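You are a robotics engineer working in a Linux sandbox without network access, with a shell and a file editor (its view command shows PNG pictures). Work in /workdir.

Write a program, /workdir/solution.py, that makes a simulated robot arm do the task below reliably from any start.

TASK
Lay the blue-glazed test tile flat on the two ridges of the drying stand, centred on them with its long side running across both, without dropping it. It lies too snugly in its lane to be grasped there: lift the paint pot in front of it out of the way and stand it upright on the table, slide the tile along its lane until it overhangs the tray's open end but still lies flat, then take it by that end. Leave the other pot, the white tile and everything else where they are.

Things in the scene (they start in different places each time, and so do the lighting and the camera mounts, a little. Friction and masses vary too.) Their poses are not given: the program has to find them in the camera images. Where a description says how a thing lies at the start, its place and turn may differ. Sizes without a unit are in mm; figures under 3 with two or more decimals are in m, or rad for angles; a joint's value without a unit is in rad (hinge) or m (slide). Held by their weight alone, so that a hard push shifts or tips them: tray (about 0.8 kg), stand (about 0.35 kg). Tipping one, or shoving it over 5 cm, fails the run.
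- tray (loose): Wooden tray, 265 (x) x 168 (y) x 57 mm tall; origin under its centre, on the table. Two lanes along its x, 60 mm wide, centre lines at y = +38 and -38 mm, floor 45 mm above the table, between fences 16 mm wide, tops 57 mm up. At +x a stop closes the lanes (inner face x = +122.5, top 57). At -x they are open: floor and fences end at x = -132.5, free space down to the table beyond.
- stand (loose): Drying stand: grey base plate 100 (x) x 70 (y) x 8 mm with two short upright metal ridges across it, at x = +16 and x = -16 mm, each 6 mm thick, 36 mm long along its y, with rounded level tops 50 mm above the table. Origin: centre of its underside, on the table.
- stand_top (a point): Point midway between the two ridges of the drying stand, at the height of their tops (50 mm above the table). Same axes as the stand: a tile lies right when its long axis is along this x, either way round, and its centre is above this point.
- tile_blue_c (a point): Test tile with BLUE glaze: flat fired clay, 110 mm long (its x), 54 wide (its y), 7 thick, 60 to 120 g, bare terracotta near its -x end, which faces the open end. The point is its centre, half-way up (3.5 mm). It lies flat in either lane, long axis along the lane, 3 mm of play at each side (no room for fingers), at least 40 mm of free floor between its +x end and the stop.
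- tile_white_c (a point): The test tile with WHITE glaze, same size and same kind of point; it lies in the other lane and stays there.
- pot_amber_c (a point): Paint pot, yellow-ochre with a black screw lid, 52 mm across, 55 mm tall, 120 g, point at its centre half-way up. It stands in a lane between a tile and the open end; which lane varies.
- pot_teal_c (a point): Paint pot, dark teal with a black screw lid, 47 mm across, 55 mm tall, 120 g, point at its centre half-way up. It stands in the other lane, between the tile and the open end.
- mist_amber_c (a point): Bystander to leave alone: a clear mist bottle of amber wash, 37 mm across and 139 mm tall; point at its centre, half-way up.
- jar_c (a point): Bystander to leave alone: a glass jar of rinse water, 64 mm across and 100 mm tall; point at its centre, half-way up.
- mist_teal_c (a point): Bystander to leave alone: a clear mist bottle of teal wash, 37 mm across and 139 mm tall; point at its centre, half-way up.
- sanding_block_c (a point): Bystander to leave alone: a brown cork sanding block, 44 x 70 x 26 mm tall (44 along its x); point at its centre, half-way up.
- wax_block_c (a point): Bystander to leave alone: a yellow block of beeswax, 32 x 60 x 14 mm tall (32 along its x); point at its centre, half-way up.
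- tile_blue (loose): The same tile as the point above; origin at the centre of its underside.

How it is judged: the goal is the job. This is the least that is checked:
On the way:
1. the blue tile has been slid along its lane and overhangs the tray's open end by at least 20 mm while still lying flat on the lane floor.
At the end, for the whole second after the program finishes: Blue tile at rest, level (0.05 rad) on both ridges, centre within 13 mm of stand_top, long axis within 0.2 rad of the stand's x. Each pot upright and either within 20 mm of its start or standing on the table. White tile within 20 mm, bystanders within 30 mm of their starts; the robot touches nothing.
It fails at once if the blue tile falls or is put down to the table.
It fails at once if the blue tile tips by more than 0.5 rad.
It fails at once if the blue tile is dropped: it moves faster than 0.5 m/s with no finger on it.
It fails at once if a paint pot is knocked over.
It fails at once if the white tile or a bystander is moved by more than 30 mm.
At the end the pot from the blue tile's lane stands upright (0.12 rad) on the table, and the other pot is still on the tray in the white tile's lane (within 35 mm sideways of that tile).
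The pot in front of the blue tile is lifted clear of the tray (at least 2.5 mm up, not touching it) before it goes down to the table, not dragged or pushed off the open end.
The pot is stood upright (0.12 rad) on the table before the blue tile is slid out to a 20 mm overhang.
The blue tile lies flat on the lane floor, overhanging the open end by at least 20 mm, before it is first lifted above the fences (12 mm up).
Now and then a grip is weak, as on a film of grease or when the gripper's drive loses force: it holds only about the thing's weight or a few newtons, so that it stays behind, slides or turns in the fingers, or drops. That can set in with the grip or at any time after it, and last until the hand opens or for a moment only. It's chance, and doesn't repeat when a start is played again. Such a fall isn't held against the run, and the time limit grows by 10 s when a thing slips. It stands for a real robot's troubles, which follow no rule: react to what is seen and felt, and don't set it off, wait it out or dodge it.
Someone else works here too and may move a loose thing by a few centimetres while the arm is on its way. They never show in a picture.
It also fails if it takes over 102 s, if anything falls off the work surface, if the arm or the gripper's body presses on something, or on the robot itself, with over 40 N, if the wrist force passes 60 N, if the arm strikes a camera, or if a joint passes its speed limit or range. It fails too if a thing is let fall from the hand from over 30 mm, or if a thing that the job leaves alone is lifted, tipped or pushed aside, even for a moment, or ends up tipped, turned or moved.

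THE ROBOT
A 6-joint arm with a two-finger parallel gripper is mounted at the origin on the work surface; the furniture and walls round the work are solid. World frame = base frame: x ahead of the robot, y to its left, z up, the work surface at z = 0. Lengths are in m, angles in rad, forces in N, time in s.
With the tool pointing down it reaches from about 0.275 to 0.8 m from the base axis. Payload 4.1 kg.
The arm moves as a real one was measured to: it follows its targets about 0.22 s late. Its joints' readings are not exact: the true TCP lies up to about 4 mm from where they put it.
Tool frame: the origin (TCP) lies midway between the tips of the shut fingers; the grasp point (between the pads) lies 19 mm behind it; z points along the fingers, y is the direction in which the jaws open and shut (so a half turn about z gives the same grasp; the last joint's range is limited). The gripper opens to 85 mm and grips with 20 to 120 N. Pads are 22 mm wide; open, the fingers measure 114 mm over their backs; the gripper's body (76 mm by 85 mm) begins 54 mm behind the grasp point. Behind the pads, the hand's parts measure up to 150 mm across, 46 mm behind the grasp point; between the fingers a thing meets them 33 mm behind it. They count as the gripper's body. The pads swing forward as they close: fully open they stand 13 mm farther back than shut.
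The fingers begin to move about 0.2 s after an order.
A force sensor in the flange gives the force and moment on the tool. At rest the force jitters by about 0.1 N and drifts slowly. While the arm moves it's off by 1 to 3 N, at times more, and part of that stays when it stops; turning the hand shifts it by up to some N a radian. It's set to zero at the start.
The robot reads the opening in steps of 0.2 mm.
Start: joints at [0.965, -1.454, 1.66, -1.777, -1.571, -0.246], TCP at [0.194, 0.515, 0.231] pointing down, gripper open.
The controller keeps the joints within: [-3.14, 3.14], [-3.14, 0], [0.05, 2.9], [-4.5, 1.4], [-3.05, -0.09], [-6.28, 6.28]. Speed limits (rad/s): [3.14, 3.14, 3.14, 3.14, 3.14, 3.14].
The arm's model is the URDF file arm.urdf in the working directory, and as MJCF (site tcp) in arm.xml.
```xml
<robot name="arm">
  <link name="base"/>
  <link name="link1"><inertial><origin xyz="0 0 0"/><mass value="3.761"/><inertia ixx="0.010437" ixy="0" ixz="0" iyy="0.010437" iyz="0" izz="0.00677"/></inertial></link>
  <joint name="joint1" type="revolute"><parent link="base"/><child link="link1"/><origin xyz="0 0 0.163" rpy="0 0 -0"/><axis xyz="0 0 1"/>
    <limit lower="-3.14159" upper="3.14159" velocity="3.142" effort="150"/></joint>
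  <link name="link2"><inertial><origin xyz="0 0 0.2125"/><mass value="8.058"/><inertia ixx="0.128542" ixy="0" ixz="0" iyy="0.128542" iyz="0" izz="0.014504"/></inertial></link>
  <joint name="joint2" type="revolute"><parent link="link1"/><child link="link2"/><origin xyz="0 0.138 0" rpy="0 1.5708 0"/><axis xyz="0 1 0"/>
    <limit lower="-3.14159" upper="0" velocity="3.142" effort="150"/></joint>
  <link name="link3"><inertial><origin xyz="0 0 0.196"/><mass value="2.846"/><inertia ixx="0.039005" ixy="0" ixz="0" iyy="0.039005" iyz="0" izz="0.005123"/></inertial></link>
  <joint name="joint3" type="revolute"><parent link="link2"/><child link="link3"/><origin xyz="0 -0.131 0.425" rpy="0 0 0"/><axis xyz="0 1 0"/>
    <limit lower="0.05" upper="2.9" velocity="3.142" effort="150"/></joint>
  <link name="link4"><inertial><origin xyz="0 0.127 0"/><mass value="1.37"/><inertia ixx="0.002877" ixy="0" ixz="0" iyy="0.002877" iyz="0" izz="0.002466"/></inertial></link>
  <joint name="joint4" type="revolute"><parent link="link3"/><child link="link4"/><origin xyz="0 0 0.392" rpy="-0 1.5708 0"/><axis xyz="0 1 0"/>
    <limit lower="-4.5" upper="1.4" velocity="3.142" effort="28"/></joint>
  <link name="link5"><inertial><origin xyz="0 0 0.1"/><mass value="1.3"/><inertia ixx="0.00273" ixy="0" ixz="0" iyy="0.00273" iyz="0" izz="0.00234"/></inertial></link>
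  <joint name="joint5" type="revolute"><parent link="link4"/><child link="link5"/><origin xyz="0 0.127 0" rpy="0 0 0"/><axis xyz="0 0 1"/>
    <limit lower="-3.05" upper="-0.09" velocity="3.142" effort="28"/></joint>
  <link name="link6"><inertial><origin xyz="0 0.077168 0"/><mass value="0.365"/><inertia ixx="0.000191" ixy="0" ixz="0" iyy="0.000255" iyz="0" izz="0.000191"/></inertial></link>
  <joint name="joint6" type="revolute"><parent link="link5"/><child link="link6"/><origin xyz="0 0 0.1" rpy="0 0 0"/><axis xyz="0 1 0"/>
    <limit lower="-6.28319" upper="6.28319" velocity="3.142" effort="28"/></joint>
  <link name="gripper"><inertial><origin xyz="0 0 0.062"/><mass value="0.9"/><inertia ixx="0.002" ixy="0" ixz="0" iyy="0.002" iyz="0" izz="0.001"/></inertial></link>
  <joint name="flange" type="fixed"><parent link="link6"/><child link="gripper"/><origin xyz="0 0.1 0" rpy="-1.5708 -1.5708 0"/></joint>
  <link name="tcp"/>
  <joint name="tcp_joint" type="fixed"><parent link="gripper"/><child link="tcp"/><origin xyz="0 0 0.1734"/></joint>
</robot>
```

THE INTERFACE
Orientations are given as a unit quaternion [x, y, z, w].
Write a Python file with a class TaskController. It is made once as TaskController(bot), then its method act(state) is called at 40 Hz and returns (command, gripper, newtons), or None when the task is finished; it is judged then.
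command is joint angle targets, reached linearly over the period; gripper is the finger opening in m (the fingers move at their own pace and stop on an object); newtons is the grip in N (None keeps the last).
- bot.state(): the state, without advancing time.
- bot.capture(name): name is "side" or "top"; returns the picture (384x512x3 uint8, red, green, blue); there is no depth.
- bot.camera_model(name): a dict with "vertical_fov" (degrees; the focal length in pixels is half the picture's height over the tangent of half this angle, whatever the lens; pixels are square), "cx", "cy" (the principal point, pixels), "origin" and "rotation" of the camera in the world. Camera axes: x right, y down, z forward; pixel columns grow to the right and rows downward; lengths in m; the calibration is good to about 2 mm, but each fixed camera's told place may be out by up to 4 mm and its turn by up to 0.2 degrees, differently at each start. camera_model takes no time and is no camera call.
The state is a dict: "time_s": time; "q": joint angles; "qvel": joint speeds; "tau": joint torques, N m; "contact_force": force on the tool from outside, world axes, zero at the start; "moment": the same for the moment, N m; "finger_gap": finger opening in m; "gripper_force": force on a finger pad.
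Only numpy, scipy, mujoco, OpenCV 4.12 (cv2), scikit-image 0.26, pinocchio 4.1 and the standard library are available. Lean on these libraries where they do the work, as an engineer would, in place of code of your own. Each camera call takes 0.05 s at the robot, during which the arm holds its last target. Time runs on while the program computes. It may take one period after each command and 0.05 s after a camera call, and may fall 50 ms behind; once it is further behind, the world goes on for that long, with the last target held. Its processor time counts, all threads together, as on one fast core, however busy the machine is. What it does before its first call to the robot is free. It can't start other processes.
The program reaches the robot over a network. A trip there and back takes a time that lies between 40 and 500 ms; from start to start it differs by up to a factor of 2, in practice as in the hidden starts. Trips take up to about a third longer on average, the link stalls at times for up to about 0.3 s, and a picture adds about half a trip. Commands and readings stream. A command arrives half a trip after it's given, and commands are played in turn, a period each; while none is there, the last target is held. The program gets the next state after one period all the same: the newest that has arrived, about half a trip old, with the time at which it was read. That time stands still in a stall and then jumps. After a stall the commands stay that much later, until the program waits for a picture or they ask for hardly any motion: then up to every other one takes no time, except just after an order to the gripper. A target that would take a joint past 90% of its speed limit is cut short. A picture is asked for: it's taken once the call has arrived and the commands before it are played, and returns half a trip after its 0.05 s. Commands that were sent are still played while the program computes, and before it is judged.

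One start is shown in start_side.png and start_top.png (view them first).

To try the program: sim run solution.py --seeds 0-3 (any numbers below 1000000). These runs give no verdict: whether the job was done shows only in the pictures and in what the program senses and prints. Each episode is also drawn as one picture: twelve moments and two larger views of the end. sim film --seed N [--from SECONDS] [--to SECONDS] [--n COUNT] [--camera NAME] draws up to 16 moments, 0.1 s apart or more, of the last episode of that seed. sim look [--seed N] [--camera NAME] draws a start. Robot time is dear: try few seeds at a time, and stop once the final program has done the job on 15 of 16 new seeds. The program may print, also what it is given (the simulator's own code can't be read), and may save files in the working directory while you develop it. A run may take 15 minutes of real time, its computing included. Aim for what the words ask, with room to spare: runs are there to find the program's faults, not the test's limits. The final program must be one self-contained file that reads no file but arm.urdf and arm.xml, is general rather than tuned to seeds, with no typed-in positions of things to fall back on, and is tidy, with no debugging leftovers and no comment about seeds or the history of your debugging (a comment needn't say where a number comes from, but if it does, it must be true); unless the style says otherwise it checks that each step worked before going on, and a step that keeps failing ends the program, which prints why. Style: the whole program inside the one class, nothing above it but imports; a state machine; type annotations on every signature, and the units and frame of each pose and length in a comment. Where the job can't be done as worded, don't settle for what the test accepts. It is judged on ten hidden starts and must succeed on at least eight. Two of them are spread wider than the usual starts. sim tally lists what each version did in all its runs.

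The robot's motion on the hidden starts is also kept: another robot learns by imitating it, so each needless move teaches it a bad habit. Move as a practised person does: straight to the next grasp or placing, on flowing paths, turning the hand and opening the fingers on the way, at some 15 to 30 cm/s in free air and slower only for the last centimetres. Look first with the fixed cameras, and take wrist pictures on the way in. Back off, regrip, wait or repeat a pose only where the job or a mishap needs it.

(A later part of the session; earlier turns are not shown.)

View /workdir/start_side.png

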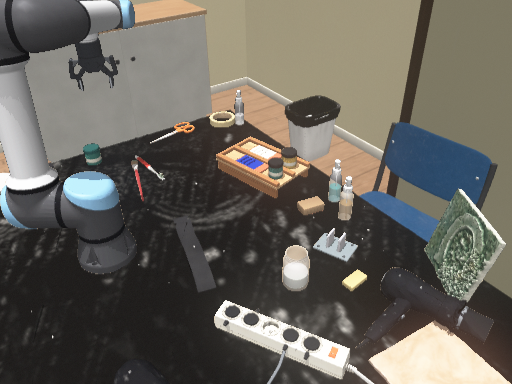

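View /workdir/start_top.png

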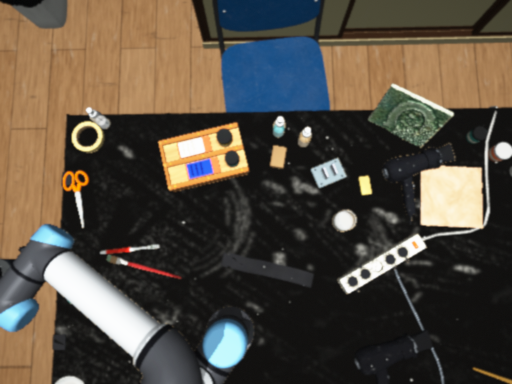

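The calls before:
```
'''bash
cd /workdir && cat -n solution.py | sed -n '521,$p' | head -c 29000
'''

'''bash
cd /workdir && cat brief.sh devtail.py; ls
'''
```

```text
   521	        poses = np.array([self.target] + [pose for pose, _ in legs])
   522	        changes = np.diff(poses, axis=0)
   523	        durations = np.maximum(np.linalg.norm(changes[:, :3], axis=1) / [speed for _, speed in legs],
   524	                               np.abs(changes[:, 3]) / self.TURN_RATE)
   525	        knots = np.r_[0.0, np.cumsum(durations)]
   526	        if knots[-1] < 1e-3:
   527	            return poses[-1:]
   528	        lead = self.SMOOTHING // 2 * self.PERIOD
   529	        times = np.arange(self.PERIOD - lead, knots[-1] + lead + self.PERIOD, self.PERIOD)
   530	        path = np.column_stack([np.interp(times, knots, values) for values in poses.T])
   531	        window = np.hamming(self.SMOOTHING)
   532	        return convolve1d(path, window / window.sum(), axis=0, mode="nearest")
   533	
   534	    def _move(self, legs: Sequence[Leg], up_limit: float, keep_on: Callable[[], bool] | None = None,
   535	              opening: float | None = None) -> Motion:
   536	        """Follows the legs; stops short on a bump, an upward force over up_limit (N), or if keep_on fails.
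   537	
   538	        An opening (m) is ordered as soon as the fingertips are above the fences and what they left.
   539	        """
   540	        forces = deque([self.state["contact_force"]], maxlen=round(0.5 / self.PERIOD))
   541	        for self.target in self._path(legs):
   542	            if opening is not None and self.target[2] > 0.08:
   543	                self.opening = opening
   544	            yield
   545	            change = self.state["contact_force"] - np.median(forces, axis=0)
   546	            forces.append(self.state["contact_force"])
   547	            self.faltered |= not self._pressing()
   548	            if change[2] > up_limit or np.linalg.norm(change[:2]) > self.BUMP_N:
   549	                # The target runs ahead of the arm, so it is taken back to where the contact began.
   550	                for self.target in np.linspace(self.target, self._hand_pose(self.target[3]), 4)[1:]:
   551	                    yield
   552	                return False
   553	            if keep_on and not keep_on():
   554	                return False
   555	        return True
   556	
   557	    def _travel(self, goal: np.ndarray, opening: float, clear_z: float = HOVER_Z) -> Motion:
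   558	        """Goes to a hand pose, crossing at clear_z (m, world frame) and setting the opening (m)."""
   559	        legs = [(goal, self.FAST)]
   560	        if np.linalg.norm((goal - self.target)[:2]) > 0.015 or abs(goal[3] - self.target[3]) > 0.2:
   561	            if goal[2] < clear_z:
   562	                legs.insert(0, (self._at(goal, clear_z), self.FAST))
   563	            if self.target[2] < clear_z:
   564	                top = self._at(self.target, clear_z)
   565	                if self.opening == 0.0:  # after a push: rise away from the tile, not along its edge
   566	                    top[:3] += self._to_world(np.r_[0.0, 0.0, self.tray.pose[2]], [0.012, 0.0, 0.0])
   567	                legs.insert(0, (top, self.FAST))
   568	        if not (yield from self._move(legs, self.BUMP_N, opening=opening)):
   569	            raise self.GiveUp("the hand met something on its way")
   570	        return True
   571	
   572	    def _withdraw(self) -> Motion:
   573	        """Opens the fingers and raises them clear of whatever they are beside."""
   574	        if self.opening < self.OPEN:
   575	            yield from self._release()
   576	        yield from self._move([(self._at(self.target, max(self.target[2], self.LOOK_Z)), 0.22)], self.BUMP_N)
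   577	        return (yield from self._settle(0.03))
   578	
   579	    def _until(self, condition: Callable[[], bool], timeout: float) -> Motion:
   580	        """Holds the targets until the condition is met, for at most the timeout (s)."""
   581	        for _ in range(round(timeout / self.PERIOD)):
   582	            if condition():
   583	                return True
   584	            yield
   585	        return False
   586	
   587	    def _settle(self, tolerance: float = 0.0015) -> Motion:
   588	        """Lets the arm catch up with its target, to within the tolerance (m)."""
   589	        return (yield from self._until(
   590	            lambda: np.linalg.norm((self._hand_pose() - self.target)[:3]) < tolerance, 0.8))
   591	
   592	    def _holding(self) -> bool:
   593	        return self.state["finger_gap"] > self.EMPTY_GAP
   594	
   595	    def _pressing(self) -> bool:
   596	        return self.state["gripper_force"] > 0.7 * self.grip
   597	
   598	    def _take(self, grasp: np.ndarray, grip: float) -> Generator[None, None, str]:
   599	        """Goes down to a hand pose and grips (N). Returns what went wrong, if anything did."""
   600	        if not (yield from self._move(self._way_down(grasp, 0.06), self.TOUCH_N)):
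   601	            return "the fingers met something on the way down"
   602	        self.opening, self.grip, self.faltered = 0.0, grip, False
   603	        yield from self._until(lambda: self._pressing() or not self._holding(), 1.5)
   604	        if self._pressing() and self._holding() and self.state["finger_gap"] < 0.06:
   605	            return ""
   606	        yield from self._release()
   607	        return "the grip is empty, weak or askew"
   608	
   609	    def _release(self) -> Motion:
   610	        """Opens the fingers until they have come away from what they held."""
   611	        self.opening, free = self.OPEN, min(self.state["finger_gap"] + 0.003, self.OPEN - 0.002)
   612	        if not (yield from self._until(lambda: self.state["finger_gap"] > free, 3.0)):
   613	            raise self.GiveUp("the fingers do not open")
   614	        return True
   615	
   616	    # ---------------------------------------------------------------- models of the things
   617	
   618	    def _box(self, x: tuple[float, float], y: tuple[float, float], z: tuple[float, float],
   619	             top: str, side: str) -> Solid:
   620	        """A box between the given limits (m)."""
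   621	        ring = ((x[0], y[0]), (x[1], y[0]), (x[1], y[1]), (x[0], y[1]))
   622	        return self.Solid(np.array([(*corner, height) for height in z for corner in ring]), top, side)
   623	
   624	    def _placed(self, solids: list[Solid], pose: np.ndarray) -> list[Solid]:
   625	        """Solids given in the frame of a planar pose, in the world frame."""
   626	        corners = self._to_world(pose, np.vstack([solid.corners for solid in solids]))
   627	        ends = np.cumsum([len(solid.corners) for solid in solids])
   628	        return [self.Solid(corners[end - len(solid.corners):end], solid.top, solid.side)
   629	                for solid, end in zip(solids, ends)]
   630	
   631	    def _tile_solids(self, x: float, y: float, z: float, glaze: str) -> list[Solid]:
   632	        """A tile lying along x, with the centre of its underside at the given point (m)."""
   633	        half, top = self.TILE_HALF_LENGTH, z + self.TILE_THICKNESS
   634	        return [self._box((x - half, x + half), (y - 0.027, y + 0.027), (z, top), "clay", "clay side"),
   635	                self._box((x + self.GLAZE_X[0], x + self.GLAZE_X[1]), (y + self.GLAZE_Y[0], y + self.GLAZE_Y[1]),
   636	                          (top, top), glaze, glaze)]
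   637	
   638	    def _pot_solids(self, x: float, y: float, z: float, paint: str) -> list[Solid]:
   639	        """An upright pot, with the centre of its underside at the given point (m)."""
   640	        lid = self.POT_RADIUS[paint] * self.CIRCLE + [x, y, z]
   641	        body = (self.POT_RADIUS[paint] - 0.001) * self.CIRCLE + [x, y, z]
   642	        bands = ((body, 0.001, 0.011, paint, paint), (body, 0.011, 0.026, "label", "label"),
   643	                 (body, 0.026, 0.044, paint, paint), (lid, 0.044, 0.054, "lid", "lid side"))
   644	        return [self.Solid(np.vstack([ring + [0, 0, low], ring + [0, 0, high]]), top, side)
   645	                for ring, low, high, top, side in bands]
   646	
   647	    def _pot_z(self, pot: np.ndarray, tile: np.ndarray) -> float:
   648	        """Height (m) of a pot's underside on the tray, given its place and the tile's (m, tray frame)."""
   649	        return self.FLOOR_Z + self.TILE_THICKNESS * (abs(pot[0] - tile[0]) < self.TILE_HALF_LENGTH + 0.01)
   650	
   651	    def _tray_solids(self, view: View, tray: Tray) -> list[Solid]:
   652	        """The tray and what is on it, in the world frame. The sizes are in m, in the tray frame."""
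   653	        floor, length, width = self.FLOOR_Z, (self.OPEN_END_X, -self.OPEN_END_X), (-0.084, 0.084)
   654	        solids = [self._box((-0.128, 0.128), (y - 0.006, y + 0.006), (0.0, 0.037), "leg", "leg")
   655	                  for y in (-0.074, 0.074)]
   656	        solids += [self._box(length, width, (0.037, floor), "floor", "floor side"),
   657	                   self._box((self.STOP_X, length[1]), width, (floor, 0.057), "fence", "fence side")]
   658	        rows = {y: [self._box((length[0], self.STOP_X), (y - 0.008, y + 0.008), (floor, 0.057), "fence", "fence side")]
   659	                for y in (-0.076, 0.0, 0.076)}
   660	        for y, tile, glaze, pot, paint in ((tray.lane, tray.blue, "blue", tray.pot, tray.paints[0]),
   661	                                           (-tray.lane, tray.white, "white", tray.other_pot, tray.paints[1])):
   662	            rows[y] = self._tile_solids(*tile, floor, glaze)
   663	            if pot is not None:
   664	                rows[y] += self._pot_solids(*pot, self._pot_z(pot, tile), paint)
   665	        eye_y = self._from_world(tray.pose, view.eye)[1]
   666	        for y in sorted(rows, key=lambda row_y: -abs(row_y - eye_y)):
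   667	            solids += rows[y]
   668	        return self._placed(solids, tray.pose)
   669	
   670	    def _tray_model(self, view: View, field: str) -> Model:
   671	        """The tray as last known, with one of its fields as the parameters."""
   672	        return lambda values: self._tray_solids(view, self.tray._replace(**{field: values}))
   673	
   674	    def _stand_solids(self, view: View, pose: np.ndarray) -> list[Solid]:
   675	        """The stand at a planar pose, in the world frame. The sizes are in m, in the stand frame."""
   676	        near_x = np.copysign(self.RIDGE_X, self._from_world(pose, view.eye)[0])
   677	        plate = self._box((-0.05, 0.05), (-0.035, 0.035), (0.0, 0.008), "plate", "plate side")
   678	        ridges = [self._box((x - 0.003, x + 0.003), (-0.018, 0.018), (0.008, 0.049), "ridge", "ridge side")
   679	                  for x in (-near_x, near_x)]
   680	        return self._placed([plate] + ridges, pose)
   681	
   682	    # ---------------------------------------------------------------- comparing models with pictures
   683	
   684	    def _look(self, name: str, near: str | None = None) -> View:
   685	        """Takes a picture. `near` names the thing by which the side camera's place is corrected."""
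   686	        image, model = self.bot.capture(name), self.bot.camera_model(name)
   687	        self.state = self.bot.state()
   688	        eye = np.array(model["origin"], float)
   689	        if near:
   690	            eye[:2] -= self.side_error[near]
   691	        focal = image.shape[0] / 2 / np.tan(np.radians(model["vertical_fov"]) / 2)
   692	        lens = np.array([[focal, 0, model["cx"]], [0, focal, model["cy"]], [0, 0, 1]])
   693	        turn = Rotation.from_quat(model["rotation"]).as_matrix().T
   694	        camera = lens @ np.c_[turn, -turn @ eye]
   695	
   696	        # The hand is grey and lies within two boxes (m, from the TCP, x along the jaws' travel).
   697	        x, y, z, yaw = self._hand_pose()
   698	        spread = self.state["finger_gap"] / 2 + 0.024
   699	        boxes = [self._box((-spread, spread), (-0.018, 0.018), (z, z + 0.06), "", ""),
   700	                 self._box((-0.078, 0.078), (-0.045, 0.045), (z + 0.045, z + 0.3), "", "")]
   701	        outline = np.zeros(image.shape[:2], np.uint8)
   702	        for box in self._placed(boxes, np.array([x, y, yaw])):
   703	            pixels = np.rint(self._project(camera, box.corners)).astype(np.int32)
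   704	            cv2.fillConvexPoly(outline, cv2.convexHull(pixels), 1)
   705	        clear = outline == 0
   706	        clear[~clear] = np.ptp(image[~clear], axis=1) > 35
   707	        return self.View(image, eye, camera, clear)
   708	
   709	    @staticmethod
   710	    def _project(camera: np.ndarray, points: np.ndarray) -> np.ndarray:
   711	        """Pixels [column, row] of points (m, world frame)."""
   712	        rays = points @ camera[:, :3].T + camera[:, 3]
   713	        return rays[..., :2] / rays[..., 2:]
   714	
   715	    def _window(self, view: View, solids: list[Solid], margin: int) -> Window:
   716	        """The part of the picture round the solids, with a margin in pixels."""
   717	        pixels = self._project(view.camera, np.vstack([solid.corners for solid in solids]))
   718	        size = np.array(view.image.shape[1::-1])
   719	        low = np.clip(np.floor(pixels.min(axis=0)) - margin, 0, size - 4).astype(int)
   720	        high = np.clip(np.ceil(pixels.max(axis=0)) + margin + 1, low + 4, size).astype(int)
   721	        return slice(low[1], high[1]), slice(low[0], high[0])
   722	
   723	    def _draw(self, view: View, solids: list[Solid], window: Window, colours: np.ndarray,
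   724	              resampling: int = cv2.INTER_AREA) -> np.ndarray:
   725	        """Paints the solids, in their order, as the camera sees them in the window."""
   726	        rows, columns = window
   727	        size, scale = (columns.stop - columns.start, rows.stop - rows.start), self.OVERSAMPLE
   728	        canvas = np.empty((size[1] * scale, size[0] * scale, *colours.shape[1:]), np.uint8)
   729	        paints = dict(zip(self.PAINTS, colours.tolist()))
   730	        cv2.rectangle(canvas, (0, 0), canvas.shape[1::-1], paints["table"], cv2.FILLED)
   731	        pixels = self._project(view.camera, np.vstack([solid.corners for solid in solids]))
   732	        pixels = np.rint(((pixels - [columns.start, rows.start] + 0.5) * scale - 0.5) * 16).astype(np.int32)
   733	        for solid in solids:
   734	            corners, pixels = pixels[:len(solid.corners)], pixels[len(solid.corners):]
   735	            cv2.fillConvexPoly(canvas, cv2.convexHull(corners), paints[solid.side], shift=4)
   736	            cv2.fillConvexPoly(canvas, corners[len(corners) // 2:], paints[solid.top], shift=4)
   737	        return cv2.resize(canvas, size, interpolation=resampling)
   738	
   739	    def _silhouette(self, view: View, solids: list[Solid], window: Window, grow: int) -> np.ndarray:
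   740	        """Mask of the solids in the window, grown by some pixels."""
   741	        mask = self._draw(view, solids, window, np.minimum(np.arange(len(self.PAINTS)), 1))
   742	        return cv2.dilate(mask, np.ones((2 * grow + 1, 2 * grow + 1)))
   743	
   744	    @staticmethod
   745	    def _moving(model: Model, values: np.ndarray) -> list[Solid]:
   746	        """Those solids of a model that its parameters move; the rest are only their surroundings."""
   747	        return [solid for solid, moved in zip(model(values), model(values + 1e-9))
   748	                if not np.array_equal(solid.corners, moved.corners)]
   749	
   750	    @staticmethod
   751	    def _without_shadows(image: np.ndarray) -> np.ndarray:
   752	        """Log colours with half their brightness taken out, on which shadows have little effect."""
   753	        logs = np.log(image.astype(np.float32) + 20.0)
   754	        return cv2.transform(logs, np.eye(3) - 1 / 6)
   755	
   756	    def _search(self, view: View, model: Model, guess: np.ndarray,
   757	                spans: tuple[float, float]) -> tuple[np.ndarray, float]:
   758	        """Shifts the model's x and y by up to the spans (m) to where it matches the picture best.
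   759	
   760	        Returns the parameters and the correlation there.
   761	        """
   762	        thing = self._moving(model, guess)
   763	        rows, columns = window = self._window(view, thing, 2)
   764	        slope = approx_fprime(guess, lambda values: self._project(
   765	            view.camera, self._moving(model, values)[0].corners.mean(axis=0)), 1e-4)[:, :2]
   766	        grid = np.meshgrid(*(np.linspace(-span, span, 2 * round(span / 0.002) + 1) for span in spans))
   767	        offsets = np.column_stack([axis.ravel() for axis in grid])
   768	        shifts = offsets @ slope.T
   769	        margin = int(np.abs(shifts).max()) + 2
   770	        padded = cv2.copyMakeBorder(view.image, margin, margin, margin, margin, cv2.BORDER_REPLICATE)
   771	        area = padded[rows.start:rows.stop + 2 * margin, columns.start:columns.stop + 2 * margin]
   772	        template = self._draw(view, model(guess), window, self.palette)
   773	        scores = cv2.matchTemplate(self._without_shadows(area), self._without_shadows(template),
   774	                                   cv2.TM_CCOEFF_NORMED, mask=self._silhouette(view, thing, window, 1))
   775	        scores = map_coordinates(np.nan_to_num(scores, posinf=0.0, neginf=0.0), (shifts + margin).T[::-1], order=1)
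   776	        best = guess.copy()
   777	        best[:2] += offsets[np.argmax(scores)]
   778	        return best, float(scores.max())
   779	
   780	    def _refine(self, view: View, model: Model, guess: np.ndarray, steps: np.ndarray, blur: float) -> np.ndarray:
   781	        """Fits the parameters to the picture, blurred by some pixels. Steps are about half a pixel."""
   782	        thing = self._moving(model, guess)
   783	        window = self._window(view, thing, 4)
   784	        image = view.image[window]
   785	        used = (self._silhouette(view, thing, window, 3) > 0) & view.clear[window]
   786	        if used.sum() < 30:
   787	            return guess
   788	
   789	        # The paints are taken from the picture, and a smooth gain stands for the shadows.
   790	        paints = self._draw(view, model(guess), window, np.arange(len(self.PAINTS)), cv2.INTER_NEAREST_EXACT)
   791	        colours = self.palette.copy()
   792	        for paint in np.flatnonzero(np.bincount(paints[used]) > 12):
   793	            colours[paint] = np.median(image[used & (paints == paint)], axis=0)
   794	
   795	        def drawn(change: np.ndarray) -> np.ndarray:
   796	            picture = self._draw(view, model(guess + change * steps), window, colours)
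   797	            return cv2.GaussianBlur(picture.astype(np.float32), (0, 0), blur)
   798	
   799	        seen, first = cv2.GaussianBlur(image.astype(np.float32), (0, 0), blur), drawn(0 * steps)
   800	        overlap, power = (cv2.GaussianBlur((first * other).sum(axis=2) * used, (0, 0), 2.5) + 300.0
   801	                          for other in (seen, first))
   802	        gain = np.clip(overlap / power, 0.45, 1.8)[used, None]
   803	
   804	        def residual(change: np.ndarray) -> np.ndarray:
   805	            return (gain * drawn(change)[used] - seen[used]).ravel().astype(float)
   806	
   807	        fit = least_squares(residual, 0 * steps, lambda change: approx_fprime(change, residual, 1.0),
   808	                            loss="soft_l1", f_scale=15.0, x_scale=3.0, max_nfev=5, ftol=3e-3)
   809	        return guess + fit.x * steps
   810	
   811	    def _locate(self, view: View, model: Model, guess: np.ndarray, spans: tuple[float, float],
   812	                turn_step: float | None = None) -> tuple[np.ndarray, float]:
   813	        """Finds a model's [x, y] (m), and its yaw too if a step (rad) is given, within the spans (m).
   814	
   815	        Returns the parameters, or the guess if the thing is not seen, and the correlation.
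   816	        """
   817	        steps = np.array([0.0015, 0.0015] + ([turn_step] if turn_step else []))
   818	        values, score = self._search(view, model, guess, spans)
   819	        if turn_step and (score < self.CLEARLY_SEEN or np.linalg.norm((values - guess)[:2]) > 0.012):
   820	            turned = [self._search(view, model, guess + [0, 0, turn * turn_step], spans)
   821	                      for turn in (-18, -12, -6, 6, 12, 18)]
   822	            values, score = max([(values, score), *turned], key=lambda match: match[1])
   823	        if score < self.SEEN:
   824	            return guess, score
   825	        for blur in (1.1, 0.7):
   826	            values = self._refine(view, model, values, steps, blur)
   827	        return values, score
   828	
   829	    # ---------------------------------------------------------------- finding the things
   830	
   831	    def _track_tray(self, view: View, span: float = 0.06) -> bool:
   832	        """Updates the tray's pose, looking up to `span` (m) from where it was."""
   833	        pose, score = self._locate(view, self._tray_model(view, "pose"), self.tray.pose, (span, span), 0.015)
   834	        self.tray = self.tray._replace(pose=pose)
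   835	        return score > self.SEEN
   836	
   837	    def _track_on_tray(self, view: View, field: str, span: float = 0.05) -> float:
   838	        """Updates a tile or a pot, looking up to `span` (m) along its lane. Returns the correlation."""
   839	        place, score = self._locate(view, self._tray_model(view, field), getattr(self.tray, field), (span, 0.004))
   840	        self.tray = self.tray._replace(**{field: place})
   841	        return score
   842	
   843	    def _align_with_arm(self, miss: float) -> None:
   844	        """Takes a small miss of the push (m, along the lane) as the offset between camera and arm."""
   845	        if abs(miss) < 0.010:
   846	            shift = miss * np.array([np.cos(self.tray.pose[2]), np.sin(self.tray.pose[2]), 0.0])
   847	            self.side_error["tray"] = self.side_error["tray"] + shift[:2]
   848	            self.tray = self.tray._replace(pose=self.tray.pose - shift)
   849	
   850	    def _note_tile_in_lane(self) -> None:
   851	        """Sets the blue tile's pose from its place along the lane; the fences hold it straight."""
   852	        centre = self._to_world(self.tray.pose, [self.tray.blue[0], self.tray.lane, 0.0])
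   853	        self.tile, self.tile_z = np.r_[centre[:2], self.tray.pose[2]], self.FLOOR_Z
   854	
   855	    def _recheck_stand(self, view: View, in_front: list[Solid]) -> bool:
   856	        """Updates the stand's pose if it has clearly moved; in the arm's shadow the fit is rough."""
   857	        pose, score = self._locate(view, lambda pose: self._stand_solids(view, pose) + in_front,
   858	                                   self.stand, (0.07, 0.07), 0.03)
   859	        if np.linalg.norm((pose - self.stand)[:2]) > 0.005 or abs(pose[2] - self.stand[2]) > 0.08:
   860	            self.stand = pose
   861	        return score > self.SEEN
   862	
   863	    def _track_stand(self, view: View, span: float) -> bool:
   864	        """Updates the stand's pose, looking up to `span` (m) from where it was."""
   865	        self.stand, score = self._locate(view, partial(self._stand_solids, view), self.stand, (span, span), 0.03)
   866	        return score > self.SEEN
   867	
   868	    def _pot_on_table(self, view: View, place: np.ndarray) -> float:
   869	        """Looks for the moved pot, upright on the table near a place (m, world frame). Returns the correlation."""
   870	        tray = self._tray_solids(view, self.tray._replace(pot=None))
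   871	        behind = self._from_world(self.tray.pose, place)[1] * self._from_world(self.tray.pose, view.eye)[1] < 0
   872	
   873	        def model(centre: np.ndarray) -> list[TaskController.Solid]:
   874	            pot = self._pot_solids(*centre, 0.0, self.tray.paints[0])
   875	            return pot + tray if behind else tray + pot
   876	
   877	        self.pot_place, score = self._search(view, model, place, (0.06, 0.06))
   878	        return score
   879	
   880	    def _track_loose_tile(self, view: View, span: float) -> bool:
   881	        """Updates the pose of the tile lying flat at tile_z, looking up to `span` (m) from where it was."""
   882	        stand, tile = self._stand_solids(view, self.stand), self._tile_solids(0.0, 0.0, self.tile_z, "blue")
   883	        self.tile, score = self._locate(view, lambda pose: stand + self._placed(tile, pose),
   884	                                        self.tile, (span, span), 0.03)
   885	        return score > self.CLEARLY_SEEN
   886	
   887	    def _find_tile_on_table(self, view: View) -> bool:
   888	        """Looks all over the table for the tile lying flat with its glaze up."""
   889	        tile = self._tile_solids(0.0, 0.0, 0.0, "blue")
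   890	        matches = [self._search(view, partial(self._placed, tile), patch + [0, 0, flip], (0.02, 0.02))
   891	                   for patch in self._glaze_patches(view, 0.0)[:2] for flip in (0.0, np.pi)]
   892	        if not matches:
   893	            return False
   894	        self.tile, self.tile_z = max(matches, key=lambda match: match[1])[0], 0.0
   895	        return self._track_loose_tile(view, 0.004)
   896	
   897	    @staticmethod
   898	    def _glazed(image: np.ndarray) -> np.ndarray:
   899	        """Mask of the pixels with the hue of the blue glaze."""
   900	        red, green, blue = np.moveaxis(image.astype(np.int16), 2, 0)
   901	        return (blue - red > 40) & (green - red < 0.36 * (blue - red))
   902	
   903	    def _follow_hand(self) -> None:
   904	        """Moves the held tile's pose along with the hand, to where the hand now is."""
   905	        hand = self._hand_pose(self.grasp[3])
   906	        offset = self._from_world(self.grasp[[0, 1, 3]], self.tile)
   907	        centre = self._to_world(hand[[0, 1, 3]], [*offset, 0.0])
   908	        self.tile = np.r_[centre[:2], self.tile[2] + hand[3] - self.grasp[3]]
   909	        self.tile_z += hand[2] - self.grasp[2]
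   910	        self.grasp = hand
   911	
   912	    def _track_held_tile(self, view: View) -> None:
   913	        """Corrects the pose of the level tile in the hand, which cancels the errors of arm and camera.
   914	
   915	        Only the glaze is fitted, since bare clay looks like much of what may be behind it.
   916	        """
   917	        glazed = self._glazed(view.image)
   918	        colours = np.array([self.PAINTS["table"], self.PAINTS["blue"]], np.uint8)
   919	        view = view._replace(image=colours[glazed.astype(int)])
   920	        model, pose = partial(self._placed, self._tile_solids(0.0, 0.0, self.tile_z, "blue")[1:]), self.tile
   921	        for blur in (1.5, 1.1, 0.7):
   922	            pose = self._refine(view, model, pose, np.array([0.0015, 0.0015, 0.03]), blur)
   923	        most = np.array([0.009, 0.005, 0.08])  # m, m, rad, tile frame: what those errors can come to
   924	        along, across, turn = np.clip([*self._from_world(self.tile, pose), pose[2] - self.tile[2]], -most, most)
   925	        self.tile = np.r_[self._to_world(self.tile, [along, across, 0.0])[:2], self.tile[2] + turn]
   926	
   927	    def _sag(self, view: View) -> float:
   928	        """The angle (rad) by which the held tile hangs down, judged by where its glaze shows."""
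   929	        frame = np.r_[self.grasp[:2], self.tile[2]]  # planar pose at the pads
   930	        pad_x = self._from_world(self.tile, self.grasp)[0]  # m, tile frame
   931	        pivot_z = self.tile_z + self.TILE_THICKNESS / 2  # m, world frame
   932	        glaze = self._tile_solids(-pad_x, 0.0, -self.TILE_THICKNESS / 2, "blue")[1]
   933	        angles = np.arange(0.0, 1.2, 0.03)
   934	        poses = [self._placed([glaze._replace(corners=Rotation.from_euler("y", -np.copysign(angle, pad_x))
   935	                                              .apply(glaze.corners) + [0, 0, pivot_z])], frame) for angle in angles]
   936	        window = self._window(view, sum(poses, []), 3)
   937	        evidence = np.where(self._glazed(view.image[window]), 1.0, -1.0 * view.clear[window])
   938	        evidence = cv2.copyMakeBorder(evidence.astype(np.float32), 2, 2, 2, 2, cv2.BORDER_CONSTANT)
   939	        scores = np.array([cv2.matchTemplate(evidence, self._silhouette(view, pose, window, 0).astype(np.float32),
   940	                                             cv2.TM_CCORR).max() for pose in poses])
   941	        if scores.max() < 12:  # the glaze faces away from the camera
   942	            return np.pi / 2
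   943	        return float(angles[np.argmax(scores > 0.95 * scores.max())])
   944	
   945	    def _table_map(self, view: View, z: float) -> np.ndarray:
   946	        """The picture laid out on the table grid, true for things at the height z (m)."""
   947	        cell_to_world = np.array([[0, self.GRID_CELL, self.GRID_CORNER[0]],
   948	                                  [self.GRID_CELL, 0, self.GRID_CORNER[1]], [0, 0, z], [0, 0, 1]])
   949	        return cv2.warpPerspective(view.image, view.camera @ cell_to_w
```

```text
#!/bin/bash
./dev.sh "$@" | grep -v -e LOG -e drawn -e printed | sed -e 's/peaks (.*limit): //' | cut -c1-210

import pickle as _pk, time as _t, os as _os, copy as _cp
_Base=TaskController; _Base.Tray.__reduce__=lambda t:(tuple,(tuple(t),))
class TaskController(_Base):
    def __init__(s,bot):
        s._log=[]; s._looks=[]; s._sc=[]; s._name='logs/%d_%d.pkl'%(_t.time()*1000,np.random.default_rng().integers(1e6)); print('LOG',s._name); s._saved=0
        super().__init__(bot)
    def _vars(s): return {k:_cp.deepcopy(v) for k,v in s.__dict__.items() if isinstance(v,(np.ndarray,float,bool,tuple,dict,int)) and k not in('room',) and k[0]!='_'}
    def _look(s,name,near=None):
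        bot=s.bot
        v=super()._look(name,near)
        s._looks.append(dict(name=name,near=near,step=s.step.name,image=v.image,model=bot.camera_model(name),vars=s._vars())); return v
    def _search(s,*a):
        r=super()._search(*a); s._sc.append(round(r[1],2)); return r
    def _sag(s,v):
        r=super()._sag(v); s._sc.append('sag %.2f'%r); return r
    def _enter(s,step):
        f=lambda a:np.round(np.array(a)*1e3,1).tolist()
        print('%.1f %s done: tray'%(s.state['time_s'],s.step.name),f(s.tray.pose),'blue',f(s.tray.blue),'pot',f(s.tray.pot if s.tray.pot is not None else 0),'stand',f(s.stand),s._sc if s.step.name!='SURVEY' else s.tray.lane,'gap %.1f F %.0f'%(s.state['finger_gap']*1e3,s.state['gripper_force'])); s._sc=[]
        super()._enter(step)
    def _save(s):
        _os.makedirs('logs',exist_ok=True); _pk.dump((s._log,s._looks),open(s._name,'wb'))
    def _hook(s,r): return r
    def act(s,st):
        r=super().act(st)
        s._log.append((st['time_s'],s.step.name,s.target.copy(),st,s.opening))
        if r is None or len(s._looks)>s._saved+100: s._save()
        return s._hook(r) if r else r
a.png
arm.urdf
arm.xml
b.png
brief.sh
data
dev.py
dev.sh
devtail.py
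exp.pkl
exp.py
exp1.pkl
f.py
fA.py
fB.py
fC.py
fD.py
fE.py
fF.py
logs
logs1
logs2
looks.py
m_side.png
m_top.png
off.py
old
out.txt
perc.py
pics
pl.py
probe.py
program.py
replay.py
solution.py
start_side.png
start_top.png
starts
t1.py
t10.py
t11.py
t12.py
t13.py
t14.py
t2.py
t3.py
t4.py
t5.py
t6.py
t7.py
t8.py
t9.py
tl.py
util.py
v1.py
v2.py
```

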